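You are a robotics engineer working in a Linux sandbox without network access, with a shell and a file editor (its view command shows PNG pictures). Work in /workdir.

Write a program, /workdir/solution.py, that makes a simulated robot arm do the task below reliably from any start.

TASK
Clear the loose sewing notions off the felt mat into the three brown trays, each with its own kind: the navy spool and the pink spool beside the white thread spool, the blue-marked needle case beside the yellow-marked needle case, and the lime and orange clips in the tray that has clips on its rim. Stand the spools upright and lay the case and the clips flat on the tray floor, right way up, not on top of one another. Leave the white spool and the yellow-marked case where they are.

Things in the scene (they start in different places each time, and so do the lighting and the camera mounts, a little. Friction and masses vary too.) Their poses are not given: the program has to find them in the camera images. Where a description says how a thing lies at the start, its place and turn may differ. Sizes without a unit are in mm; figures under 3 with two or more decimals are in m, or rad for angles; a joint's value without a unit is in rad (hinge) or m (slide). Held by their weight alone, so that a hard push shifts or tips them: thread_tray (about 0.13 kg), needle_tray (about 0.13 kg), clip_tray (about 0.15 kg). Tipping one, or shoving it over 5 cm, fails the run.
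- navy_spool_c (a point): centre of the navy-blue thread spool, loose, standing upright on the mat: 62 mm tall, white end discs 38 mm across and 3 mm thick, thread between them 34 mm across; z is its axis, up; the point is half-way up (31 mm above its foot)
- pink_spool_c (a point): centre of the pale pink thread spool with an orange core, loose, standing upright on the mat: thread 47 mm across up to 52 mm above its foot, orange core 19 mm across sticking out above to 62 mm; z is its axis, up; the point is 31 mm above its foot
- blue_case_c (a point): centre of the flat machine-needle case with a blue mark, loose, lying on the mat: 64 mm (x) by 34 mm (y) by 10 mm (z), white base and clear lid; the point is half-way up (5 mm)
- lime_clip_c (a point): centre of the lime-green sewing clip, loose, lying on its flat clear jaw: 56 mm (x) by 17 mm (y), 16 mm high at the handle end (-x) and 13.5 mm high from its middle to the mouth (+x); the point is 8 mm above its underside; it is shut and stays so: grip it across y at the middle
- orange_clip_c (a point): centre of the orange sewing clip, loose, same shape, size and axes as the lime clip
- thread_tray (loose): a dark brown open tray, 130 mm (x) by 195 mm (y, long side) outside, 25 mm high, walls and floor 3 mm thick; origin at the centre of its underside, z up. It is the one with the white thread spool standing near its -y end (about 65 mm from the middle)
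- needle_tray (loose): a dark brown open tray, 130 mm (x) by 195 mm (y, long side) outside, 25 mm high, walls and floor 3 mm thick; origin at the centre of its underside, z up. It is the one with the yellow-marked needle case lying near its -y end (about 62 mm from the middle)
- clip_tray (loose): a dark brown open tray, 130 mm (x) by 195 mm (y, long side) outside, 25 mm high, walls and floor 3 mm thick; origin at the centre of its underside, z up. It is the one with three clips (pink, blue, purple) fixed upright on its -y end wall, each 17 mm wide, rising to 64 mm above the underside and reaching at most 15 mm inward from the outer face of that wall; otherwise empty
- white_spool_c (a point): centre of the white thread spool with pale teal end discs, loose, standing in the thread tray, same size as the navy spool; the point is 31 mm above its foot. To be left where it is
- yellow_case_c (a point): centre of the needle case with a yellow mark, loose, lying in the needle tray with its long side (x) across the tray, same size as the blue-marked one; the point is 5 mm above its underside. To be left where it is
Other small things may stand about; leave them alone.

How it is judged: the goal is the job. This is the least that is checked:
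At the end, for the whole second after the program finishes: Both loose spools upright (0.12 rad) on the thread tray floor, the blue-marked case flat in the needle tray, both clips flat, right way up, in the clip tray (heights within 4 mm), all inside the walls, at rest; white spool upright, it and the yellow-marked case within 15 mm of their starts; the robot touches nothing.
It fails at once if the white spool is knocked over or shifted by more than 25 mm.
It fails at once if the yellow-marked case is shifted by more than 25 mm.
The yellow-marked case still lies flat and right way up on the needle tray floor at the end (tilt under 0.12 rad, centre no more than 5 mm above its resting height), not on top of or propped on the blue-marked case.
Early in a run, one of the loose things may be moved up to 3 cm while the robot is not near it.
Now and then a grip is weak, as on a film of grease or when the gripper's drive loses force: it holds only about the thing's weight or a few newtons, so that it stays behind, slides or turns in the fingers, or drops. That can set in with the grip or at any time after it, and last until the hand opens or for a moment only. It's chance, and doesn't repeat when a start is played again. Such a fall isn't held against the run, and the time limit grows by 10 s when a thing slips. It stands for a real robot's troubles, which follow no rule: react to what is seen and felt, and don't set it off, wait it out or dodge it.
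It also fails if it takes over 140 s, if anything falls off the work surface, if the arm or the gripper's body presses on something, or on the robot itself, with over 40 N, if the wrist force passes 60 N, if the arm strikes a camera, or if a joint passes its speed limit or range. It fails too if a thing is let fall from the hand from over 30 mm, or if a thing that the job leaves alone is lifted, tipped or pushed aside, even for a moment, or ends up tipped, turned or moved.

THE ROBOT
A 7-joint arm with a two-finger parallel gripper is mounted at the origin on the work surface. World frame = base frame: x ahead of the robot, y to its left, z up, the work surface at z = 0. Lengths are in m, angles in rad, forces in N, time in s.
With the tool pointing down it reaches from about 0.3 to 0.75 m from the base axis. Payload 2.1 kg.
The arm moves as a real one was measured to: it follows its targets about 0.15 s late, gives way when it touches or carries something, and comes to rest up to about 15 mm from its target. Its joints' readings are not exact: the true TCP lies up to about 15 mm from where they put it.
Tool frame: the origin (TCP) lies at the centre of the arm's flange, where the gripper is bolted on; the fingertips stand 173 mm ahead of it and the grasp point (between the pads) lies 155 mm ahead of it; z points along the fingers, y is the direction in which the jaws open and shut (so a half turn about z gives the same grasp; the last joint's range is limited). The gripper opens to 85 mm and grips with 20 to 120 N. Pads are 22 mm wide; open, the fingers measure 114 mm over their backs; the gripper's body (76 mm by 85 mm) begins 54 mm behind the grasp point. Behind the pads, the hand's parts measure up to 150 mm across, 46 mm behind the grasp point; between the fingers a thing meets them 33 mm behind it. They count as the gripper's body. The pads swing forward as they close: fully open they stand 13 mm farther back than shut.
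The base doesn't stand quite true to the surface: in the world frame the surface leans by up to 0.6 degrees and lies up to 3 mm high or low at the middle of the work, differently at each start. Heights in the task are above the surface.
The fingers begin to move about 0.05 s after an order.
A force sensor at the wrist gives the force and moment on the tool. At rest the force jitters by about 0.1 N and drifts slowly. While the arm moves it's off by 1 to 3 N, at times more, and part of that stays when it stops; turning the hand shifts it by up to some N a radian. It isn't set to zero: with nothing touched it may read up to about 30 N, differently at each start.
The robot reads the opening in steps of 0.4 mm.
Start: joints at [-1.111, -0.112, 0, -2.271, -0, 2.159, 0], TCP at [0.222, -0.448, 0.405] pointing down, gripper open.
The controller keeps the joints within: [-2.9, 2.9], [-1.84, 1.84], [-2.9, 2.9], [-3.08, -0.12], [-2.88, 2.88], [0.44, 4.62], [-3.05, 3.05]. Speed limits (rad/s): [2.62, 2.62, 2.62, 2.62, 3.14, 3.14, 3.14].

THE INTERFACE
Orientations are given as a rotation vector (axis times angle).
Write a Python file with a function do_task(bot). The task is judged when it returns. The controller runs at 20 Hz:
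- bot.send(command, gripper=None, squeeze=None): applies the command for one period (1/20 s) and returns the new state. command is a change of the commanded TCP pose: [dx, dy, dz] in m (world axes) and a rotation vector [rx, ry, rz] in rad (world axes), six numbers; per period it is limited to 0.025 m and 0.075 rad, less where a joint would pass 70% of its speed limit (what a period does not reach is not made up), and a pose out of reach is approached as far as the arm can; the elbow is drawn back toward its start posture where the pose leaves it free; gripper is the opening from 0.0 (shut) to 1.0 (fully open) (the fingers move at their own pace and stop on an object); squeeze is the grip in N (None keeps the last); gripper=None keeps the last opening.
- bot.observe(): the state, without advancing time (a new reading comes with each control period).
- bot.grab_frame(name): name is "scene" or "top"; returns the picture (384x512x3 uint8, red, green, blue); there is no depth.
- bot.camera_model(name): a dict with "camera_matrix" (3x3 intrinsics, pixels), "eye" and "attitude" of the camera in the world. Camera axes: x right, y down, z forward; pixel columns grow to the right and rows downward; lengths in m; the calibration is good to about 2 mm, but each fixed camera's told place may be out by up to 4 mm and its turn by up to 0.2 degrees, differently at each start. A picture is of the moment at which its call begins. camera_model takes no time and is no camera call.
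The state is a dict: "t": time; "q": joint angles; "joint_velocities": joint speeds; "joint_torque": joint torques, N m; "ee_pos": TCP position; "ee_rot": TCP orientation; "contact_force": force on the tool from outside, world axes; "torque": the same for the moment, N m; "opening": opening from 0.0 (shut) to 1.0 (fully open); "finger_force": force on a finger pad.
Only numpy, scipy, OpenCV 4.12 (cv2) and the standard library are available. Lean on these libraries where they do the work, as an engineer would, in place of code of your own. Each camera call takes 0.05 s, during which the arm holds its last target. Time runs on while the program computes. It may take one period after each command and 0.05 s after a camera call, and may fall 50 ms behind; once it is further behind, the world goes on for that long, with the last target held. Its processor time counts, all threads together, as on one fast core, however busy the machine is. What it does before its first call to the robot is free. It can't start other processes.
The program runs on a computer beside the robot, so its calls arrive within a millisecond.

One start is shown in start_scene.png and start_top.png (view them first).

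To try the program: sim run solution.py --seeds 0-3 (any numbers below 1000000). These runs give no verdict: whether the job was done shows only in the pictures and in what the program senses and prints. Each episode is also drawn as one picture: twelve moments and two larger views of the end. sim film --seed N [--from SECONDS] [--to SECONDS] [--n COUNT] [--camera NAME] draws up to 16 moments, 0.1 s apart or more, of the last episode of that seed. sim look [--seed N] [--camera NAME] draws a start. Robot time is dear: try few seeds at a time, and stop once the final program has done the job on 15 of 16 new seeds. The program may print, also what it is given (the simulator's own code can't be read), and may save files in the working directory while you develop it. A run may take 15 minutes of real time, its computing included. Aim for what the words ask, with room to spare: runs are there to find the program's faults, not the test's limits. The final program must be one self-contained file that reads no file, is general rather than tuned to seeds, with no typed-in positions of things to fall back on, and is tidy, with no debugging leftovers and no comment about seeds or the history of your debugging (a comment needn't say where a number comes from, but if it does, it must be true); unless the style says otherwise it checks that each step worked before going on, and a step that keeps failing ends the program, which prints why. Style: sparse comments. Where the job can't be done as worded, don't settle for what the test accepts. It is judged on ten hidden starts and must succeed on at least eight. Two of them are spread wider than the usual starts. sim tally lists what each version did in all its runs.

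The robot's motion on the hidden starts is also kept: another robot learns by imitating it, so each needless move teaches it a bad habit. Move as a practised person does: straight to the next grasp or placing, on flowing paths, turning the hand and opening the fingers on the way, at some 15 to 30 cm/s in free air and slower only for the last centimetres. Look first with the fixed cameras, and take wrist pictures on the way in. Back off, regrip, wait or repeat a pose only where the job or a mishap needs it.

View /workdir/start_scene.png

View /workdir/start_top.png

```bash
cd /workdir; ls -la; sim --help; sim run --help; sim look --help; sim film --help; python3 -c "import cv2,scipy,numpy;print(cv2.__version__,scipy.__version__,numpy.__version__)"; nproc
```

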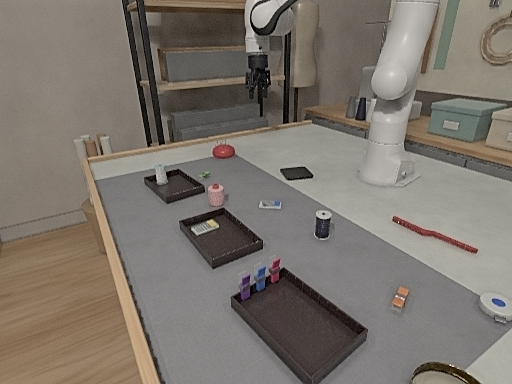

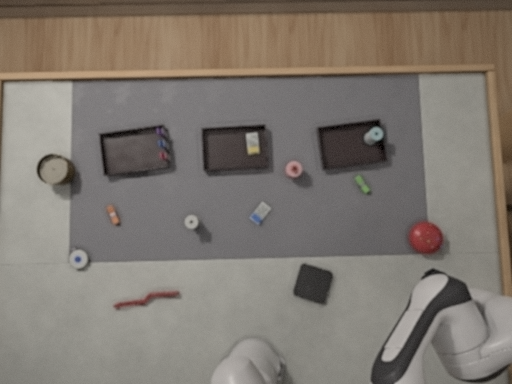

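```text
total 528
drwxr-xr-x  3 agent agent   4096 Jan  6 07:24 .
drwxr-xr-x 23 root  root    4096 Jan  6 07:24 ..
drwxr-xr-x  2 agent agent   4096 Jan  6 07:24 pics
-rw-r--r--  1 agent agent 287043 Jan  1  1970 start_scene.png
-rw-r--r--  1 agent agent 236497 Jan  1  1970 start_top.png
usage: sim [-h] {run,look,film,tally} ...

positional arguments:
  {run,look,film,tally}

options:
  -h, --help            show this help message and exit
usage: sim run [-h] [--seeds SEEDS] [--film] program

positional arguments:
  program

options:
  -h, --help     show this help message and exit
  --seeds SEEDS
  --film
usage: sim look [-h] [--seed SEED] [--camera CAMERA]

options:
  -h, --help       show this help message and exit
  --seed SEED
  --camera CAMERA
usage: sim film [-h] [--seed SEED] [--from START] [--to STOP] [--n N]
                [--camera CAMERA]

options:
  -h, --help       show this help message and exit
  --seed SEED
  --from START
  --to STOP
  --n N
  --camera CAMERA
4.12.0 1.16.1 2.3.5
4
```

```bash
cd /workdir; mkdir -p d; cat > cap.py <<'E'
import numpy as np, pickle, time
def do_task(bot):
    o=bot.observe()
    d={n:[bot.grab_frame(n) for _ in range(4)] for n in ("top","scene")}
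    d['m']={n:bot.camera_model(n) for n in ("top","scene")}
    d['o']=o
    print(d['m'],o)
    pickle.dump(d,open('d/c_%d.pkl'%(time.time()*1000),'wb'))
E
time sim run cap.py --seeds 0-1; ls d pics; sim look --seed 2 --camera top; sim tally
```

```text
seed 0: ran (1.7 s)
  peaks (forces smoothed over 0.04 s; joint_speed as a share of its limit): {'wrist_N': 0.04, 'joint_speed': 0.0}
  printed:
    {'top': {'camera_matrix': array([[401.5746699 ,   0.        , 257.875654  ],
           [  0.        , 401.5746699 , 187.85894149],
           [  0.        ,   0.        ,   1.        ]]), 'eye': array([ 0.38239895, -0.02326923,  1.18908329]), 'attitude': array([-2.15778042,  2.17098869, -0.11374355])}, 'scene': {'camera_matrix': array([[311.04759695,   0.        , 253.55120301],
           [  0.        , 311.04759695, 192.15482188],
           [  0.        ,   0.        ,   1.        ]]), 'eye': array([0.86018553, 0.66075739, 0.47969557]), 'attitude': array([-0.61316745, -2.44019086,  1.41150593])}} {'t': 0.0, 'q': array([-1.11100318e+00, -1.11875990e-01,  3.36745205e-05, -2.27207445e+00,
            1.88474390e-08,  2.15911442e+00,  5.92195048e-06]), 'joint_velocities': array([-0.00300956, -0.00121715, -0.00216848, -0.00016223,  0.00147441,
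            0.00455525,  0.0010574 ]), 'joint_torque': array([ -0.08997003, -26.71851756,  -0.17528226,  23.08972078,
             0.66216438,   2.44198596,   0.04155708]), 'ee_pos': array([ 0.22174428, -0.44775703,  0.4042679 ]), 'ee_rot': array([-2.66874979e+00,  1.65644355e+00,  1.44962621e-03]), 'contact_force': array([  6.85923498,  13.38116845, -22.42606904]), 'torque': array([ 0.39225546, -0.02056487,  0.10632838]), 'finger_force': 0.0, 'opening': 1.0018969555035129}
seed 1: ran (1.7 s)
  peaks (forces smoothed over 0.04 s; joint_speed as a share of its limit): {'wrist_N': 0.05, 'joint_speed': 0.0}
  printed:
    {'top': {'camera_matrix': array([[401.5746699 ,   0.        , 257.875654  ],
           [  0.        , 401.5746699 , 187.85894149],
           [  0.        ,   0.        ,   1.        ]]), 'eye': array([ 0.37718121, -0.00616988,  1.21001822]), 'attitude': array([-2.14328623,  2.18703314, -0.11838988])}, 'scene': {'camera_matrix': array([[311.04759695,   0.        , 253.55120301],
           [  0.        , 311.04759695, 192.15482188],
           [  0.        ,   0.        ,   1.        ]]), 'eye': array([0.8656256 , 0.64165654, 0.43338121]), 'attitude': array([-0.63115221, -2.39874731,  1.4323242 ])}} {'t': 0.0, 'q': array([-1.11099916e+00, -1.11873078e-01,  7.99984075e-07, -2.27207893e+00,
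            9.86706308e-07,  2.15912449e+00, -1.57390596e-06]), 'joint_velocities': array([-0.00248698,  0.00020557,  0.00294785,  0.00316686,  0.00149172,
            0.0023077 ,  0.00053779]), 'joint_torque': array([  0.18690575, -26.74155509,   0.13778278,  23.10243847,
             0.68733613,   2.44706338,   0.04058447]), 'ee_pos': array([ 0.22173133, -0.44776363,  0.4042653 ]), 'ee_rot': array([-2.66872979e+00,  1.65647121e+00,  1.44232919e-03]), 'contact_force': array([  2.04730231, -12.61568755,  -5.77906165]), 'torque': array([ 0.02572142, -0.00133061,  0.00026879]), 'finger_force': 0.0, 'opening': 1.0018969555035129}
2 run
d:
c_1799220305048.pkl
c_1799220305140.pkl

pics:
picture: /workdir/pics/look_1.png
version 1, cap.py: 2 runs, on seeds 0-1; peak wrist force 0 N, highest fall 0 mm, largest shift of a thing to be left alone 0 mm
The program as it stands hasn't run.

real	0m11.458s
user	0m0.059s
sys	0m0.012s
```

```bash
cd /workdir; sim run cap.py --seeds 2-13 | grep seed; cat > ld.py <<'E'
import pickle,glob,numpy as np,cv2
D=[pickle.load(open(f,'rb')) for f in sorted(glob.glob('/workdir/d/c_*.pkl'))]
def save(n,im): cv2.imwrite('/workdir/pics/'+n+'.png',im[...,::-1])
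E
python3 -c "
from ld import *
print(len(D))
for c in ('top','scene'):
  ims=[d[c][0] for d in D[:12]]
  save('all_'+c,np.vstack([np.hstack(ims[i:i+3]) for i in range(0,12,3)]))
for d in D: print(d['m']['top']['eye'],d['m']['scene']['eye'],np.std(np.array(d['top'],float),0).mean(),np.std(np.array(d['scene'],float),0).mean())
"
```

View /workdir/pics/all_top.png

View /workdir/pics/all_scene.png

```text
seed 2: ran (1.7 s)
seed 3: ran (1.7 s)
seed 4: ran (1.7 s)
seed 5: ran (1.7 s)
seed 6: ran (1.7 s)
seed 7: ran (1.7 s)
seed 8: ran (1.7 s)
seed 9: ran (1.7 s)
seed 10: ran (1.7 s)
seed 11: ran (1.7 s)
seed 12: ran (1.7 s)
seed 13: ran (1.7 s)
14
[ 0.37718121 -0.00616988  1.21001822] [0.8656256  0.64165654 0.43338121] 1.359865579627193 1.7528370753937839
[ 0.38239895 -0.02326923  1.18908329] [0.86018553 0.66075739 0.47969557] 1.3518315660583216 1.7536465694381562
[0.37470546 0.00267118 1.2114662 ] [0.8792323  0.66474754 0.46585557] 1.3602801331912853 1.731569857449647
[ 0.37629826 -0.00464884  1.19967572] [0.86556176 0.64597633 0.46475884] 1.42205484860261 1.824009901607847
[ 0.3780734  -0.00933204  1.21001259] [0.87402329 0.65073647 0.46552825] 1.3667015768384607 1.7197350661951556
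[ 0.37495124 -0.01750083  1.21711789] [0.87911439 0.67857222 0.45971095] 1.3846736532254804 1.739570822083242
[ 0.41270188 -0.02292705  1.20444906] [0.8646236  0.65512082 0.46714526] 1.457606618946337 1.8971855864679472
[ 0.35887154 -0.02489106  1.19326872] [0.85281663 0.64100852 0.44392663] 1.341091795747591 1.7467356406055063
[0.40230787 0.00423897 1.20338078] [0.89375998 0.66179774 0.43314775] 1.5674847176031848 1.845349266851586
[ 0.38337739 -0.00366061  1.21284944] [0.87184875 0.67094393 0.44134165] 1.408288501061982 1.5740129908533071
[ 0.4110746  -0.01933214  1.22109335] [0.86640402 0.66476696 0.45959973] 1.4060232747291108 1.7331073958578804
[ 0.40749881 -0.01305925  1.21480758] [0.88791917 0.66173226 0.46358138] 1.406064747393074 1.7531685819078253
[0.37886356 0.0059488  1.20259188] [0.86387285 0.66981595 0.47144612] 1.3714829704453508 1.7766934672929322
[ 0.36944673 -0.01029028  1.2156617 ] [0.85342121 0.68079981 0.45633995] 1.3202575448607403 1.7395870537337335
```

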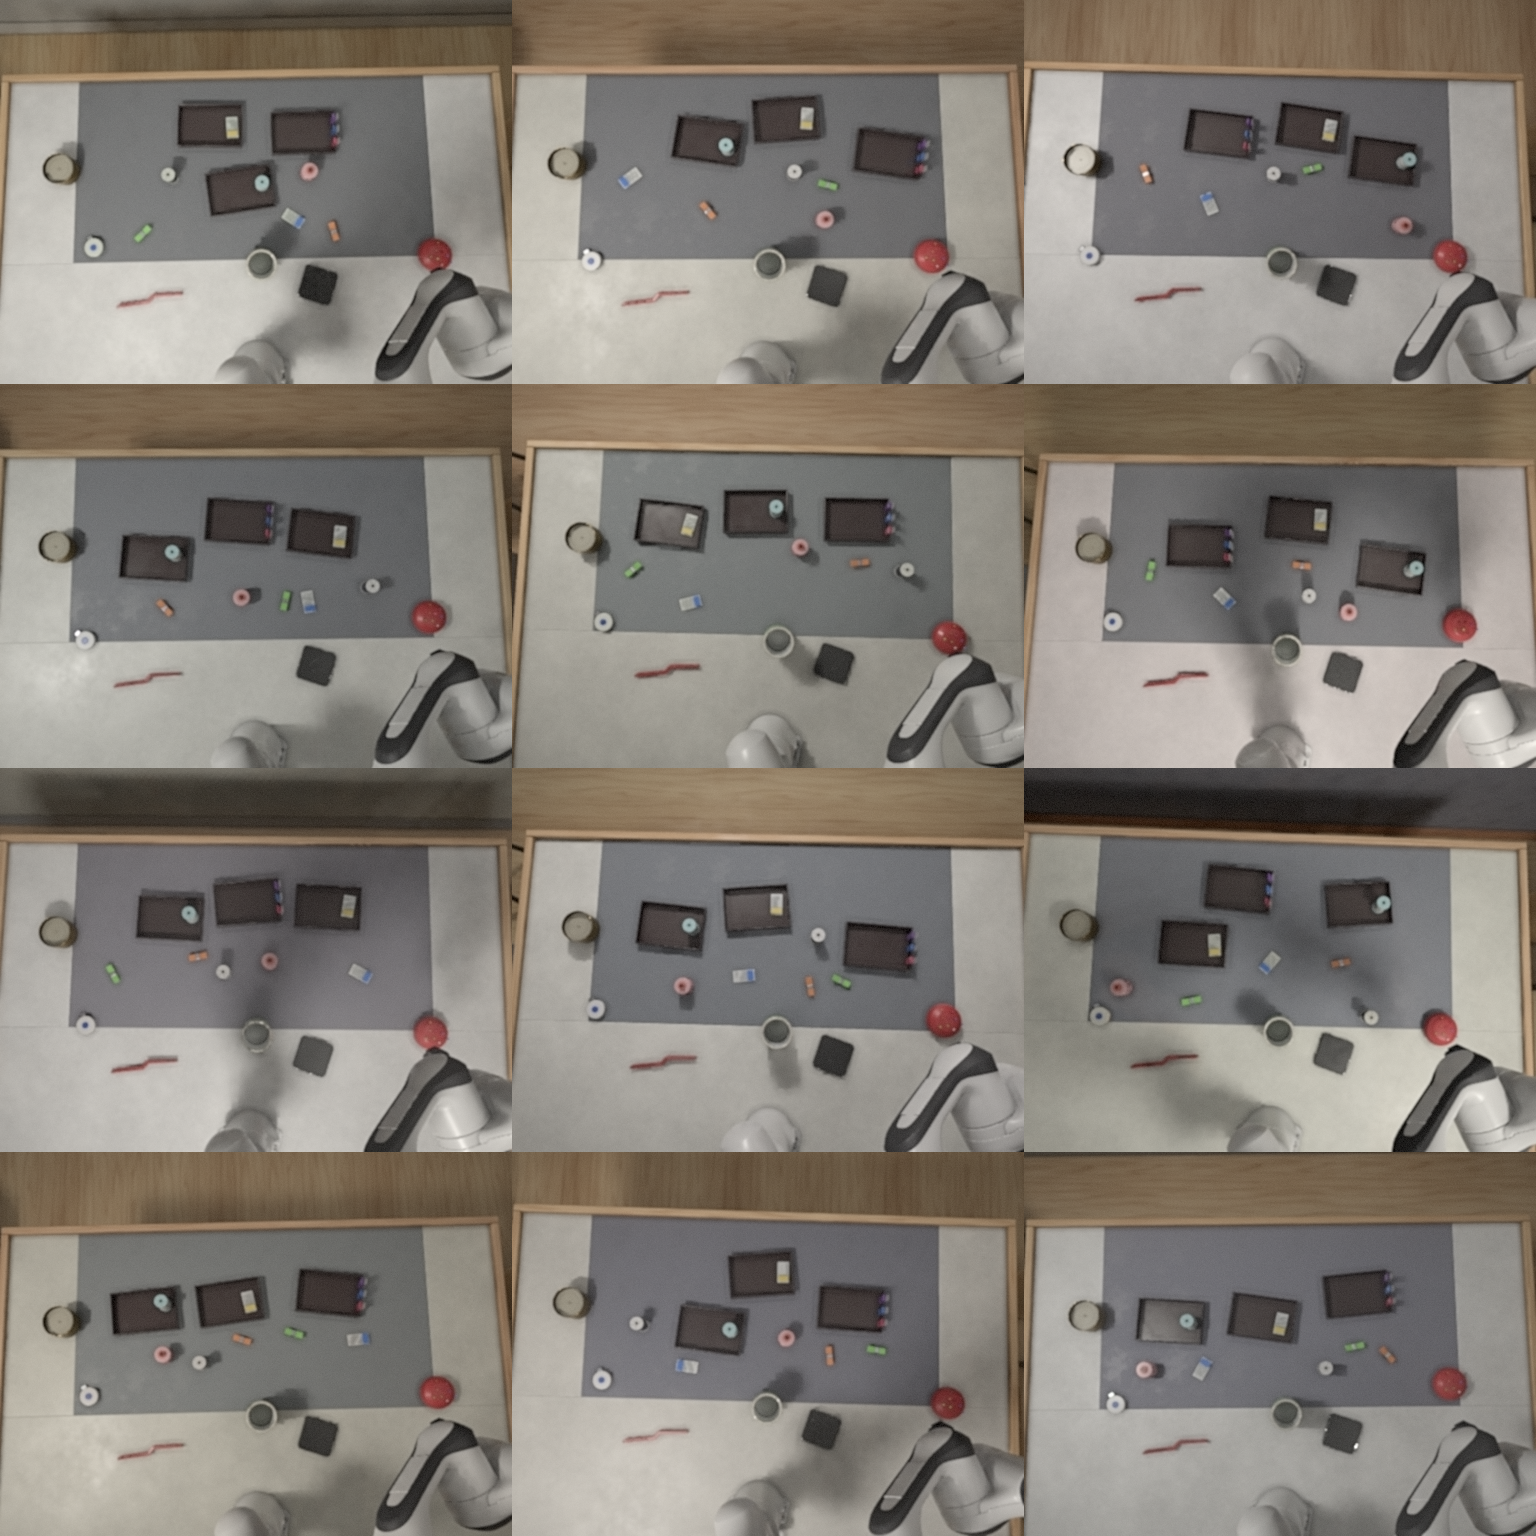

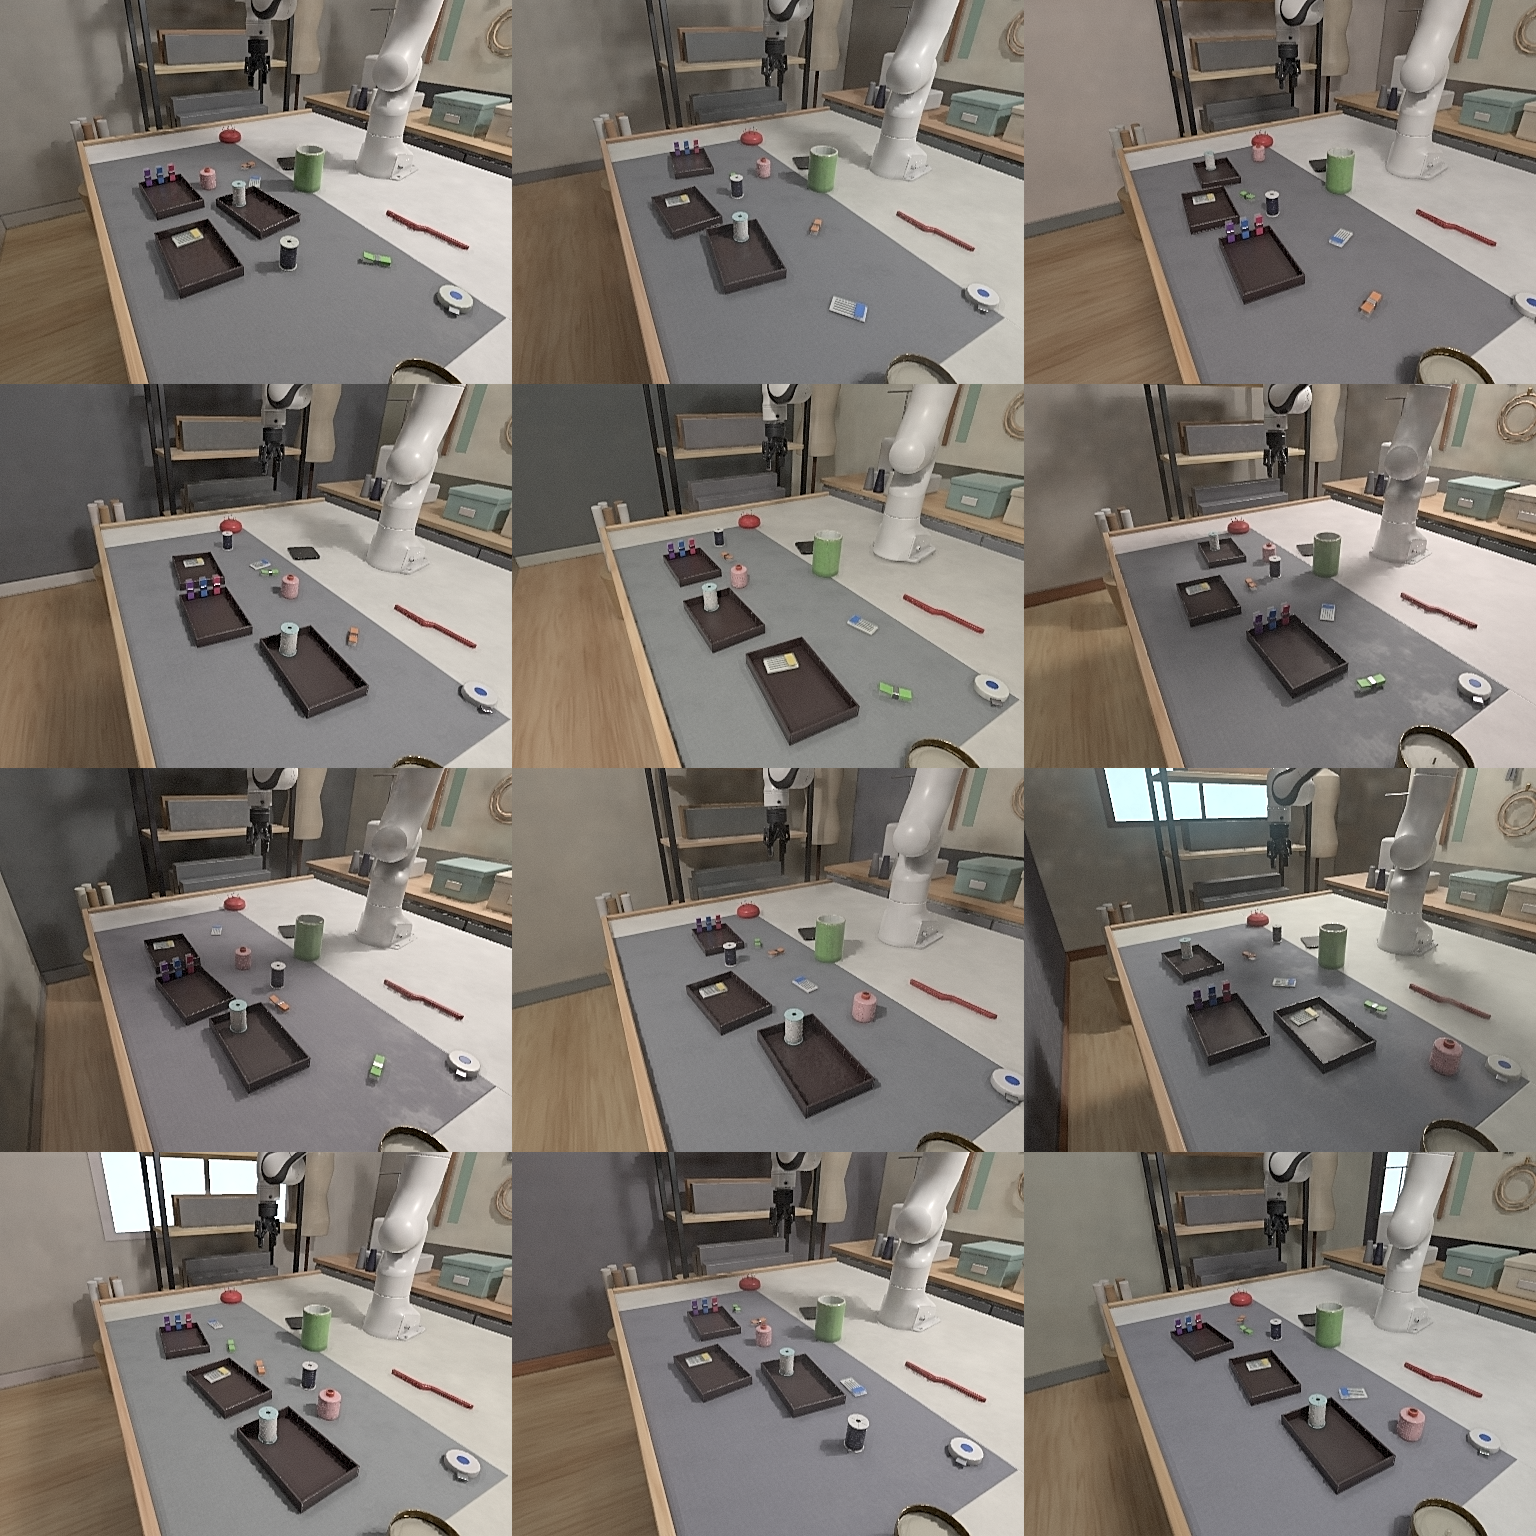

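```bash
cd /workdir; python3 -c "
from ld import *
ims=[cv2.resize(np.mean(D[i]['top'],0).astype('uint8')[70:290,50:460],None,fx=3.6,fy=3.6,interpolation=cv2.INTER_CUBIC) for i in (0,8)]
save('z',np.vstack(ims))
ims=[cv2.resize(np.mean(D[i]['scene'],0).astype('uint8')[110:330,100:510],None,fx=3.6,fy=3.6,interpolation=cv2.INTER_CUBIC) for i in (0,8)]
save('z2',np.vstack(ims))
"
```

View /workdir/pics/z.png

View /workdir/pics/z2.png

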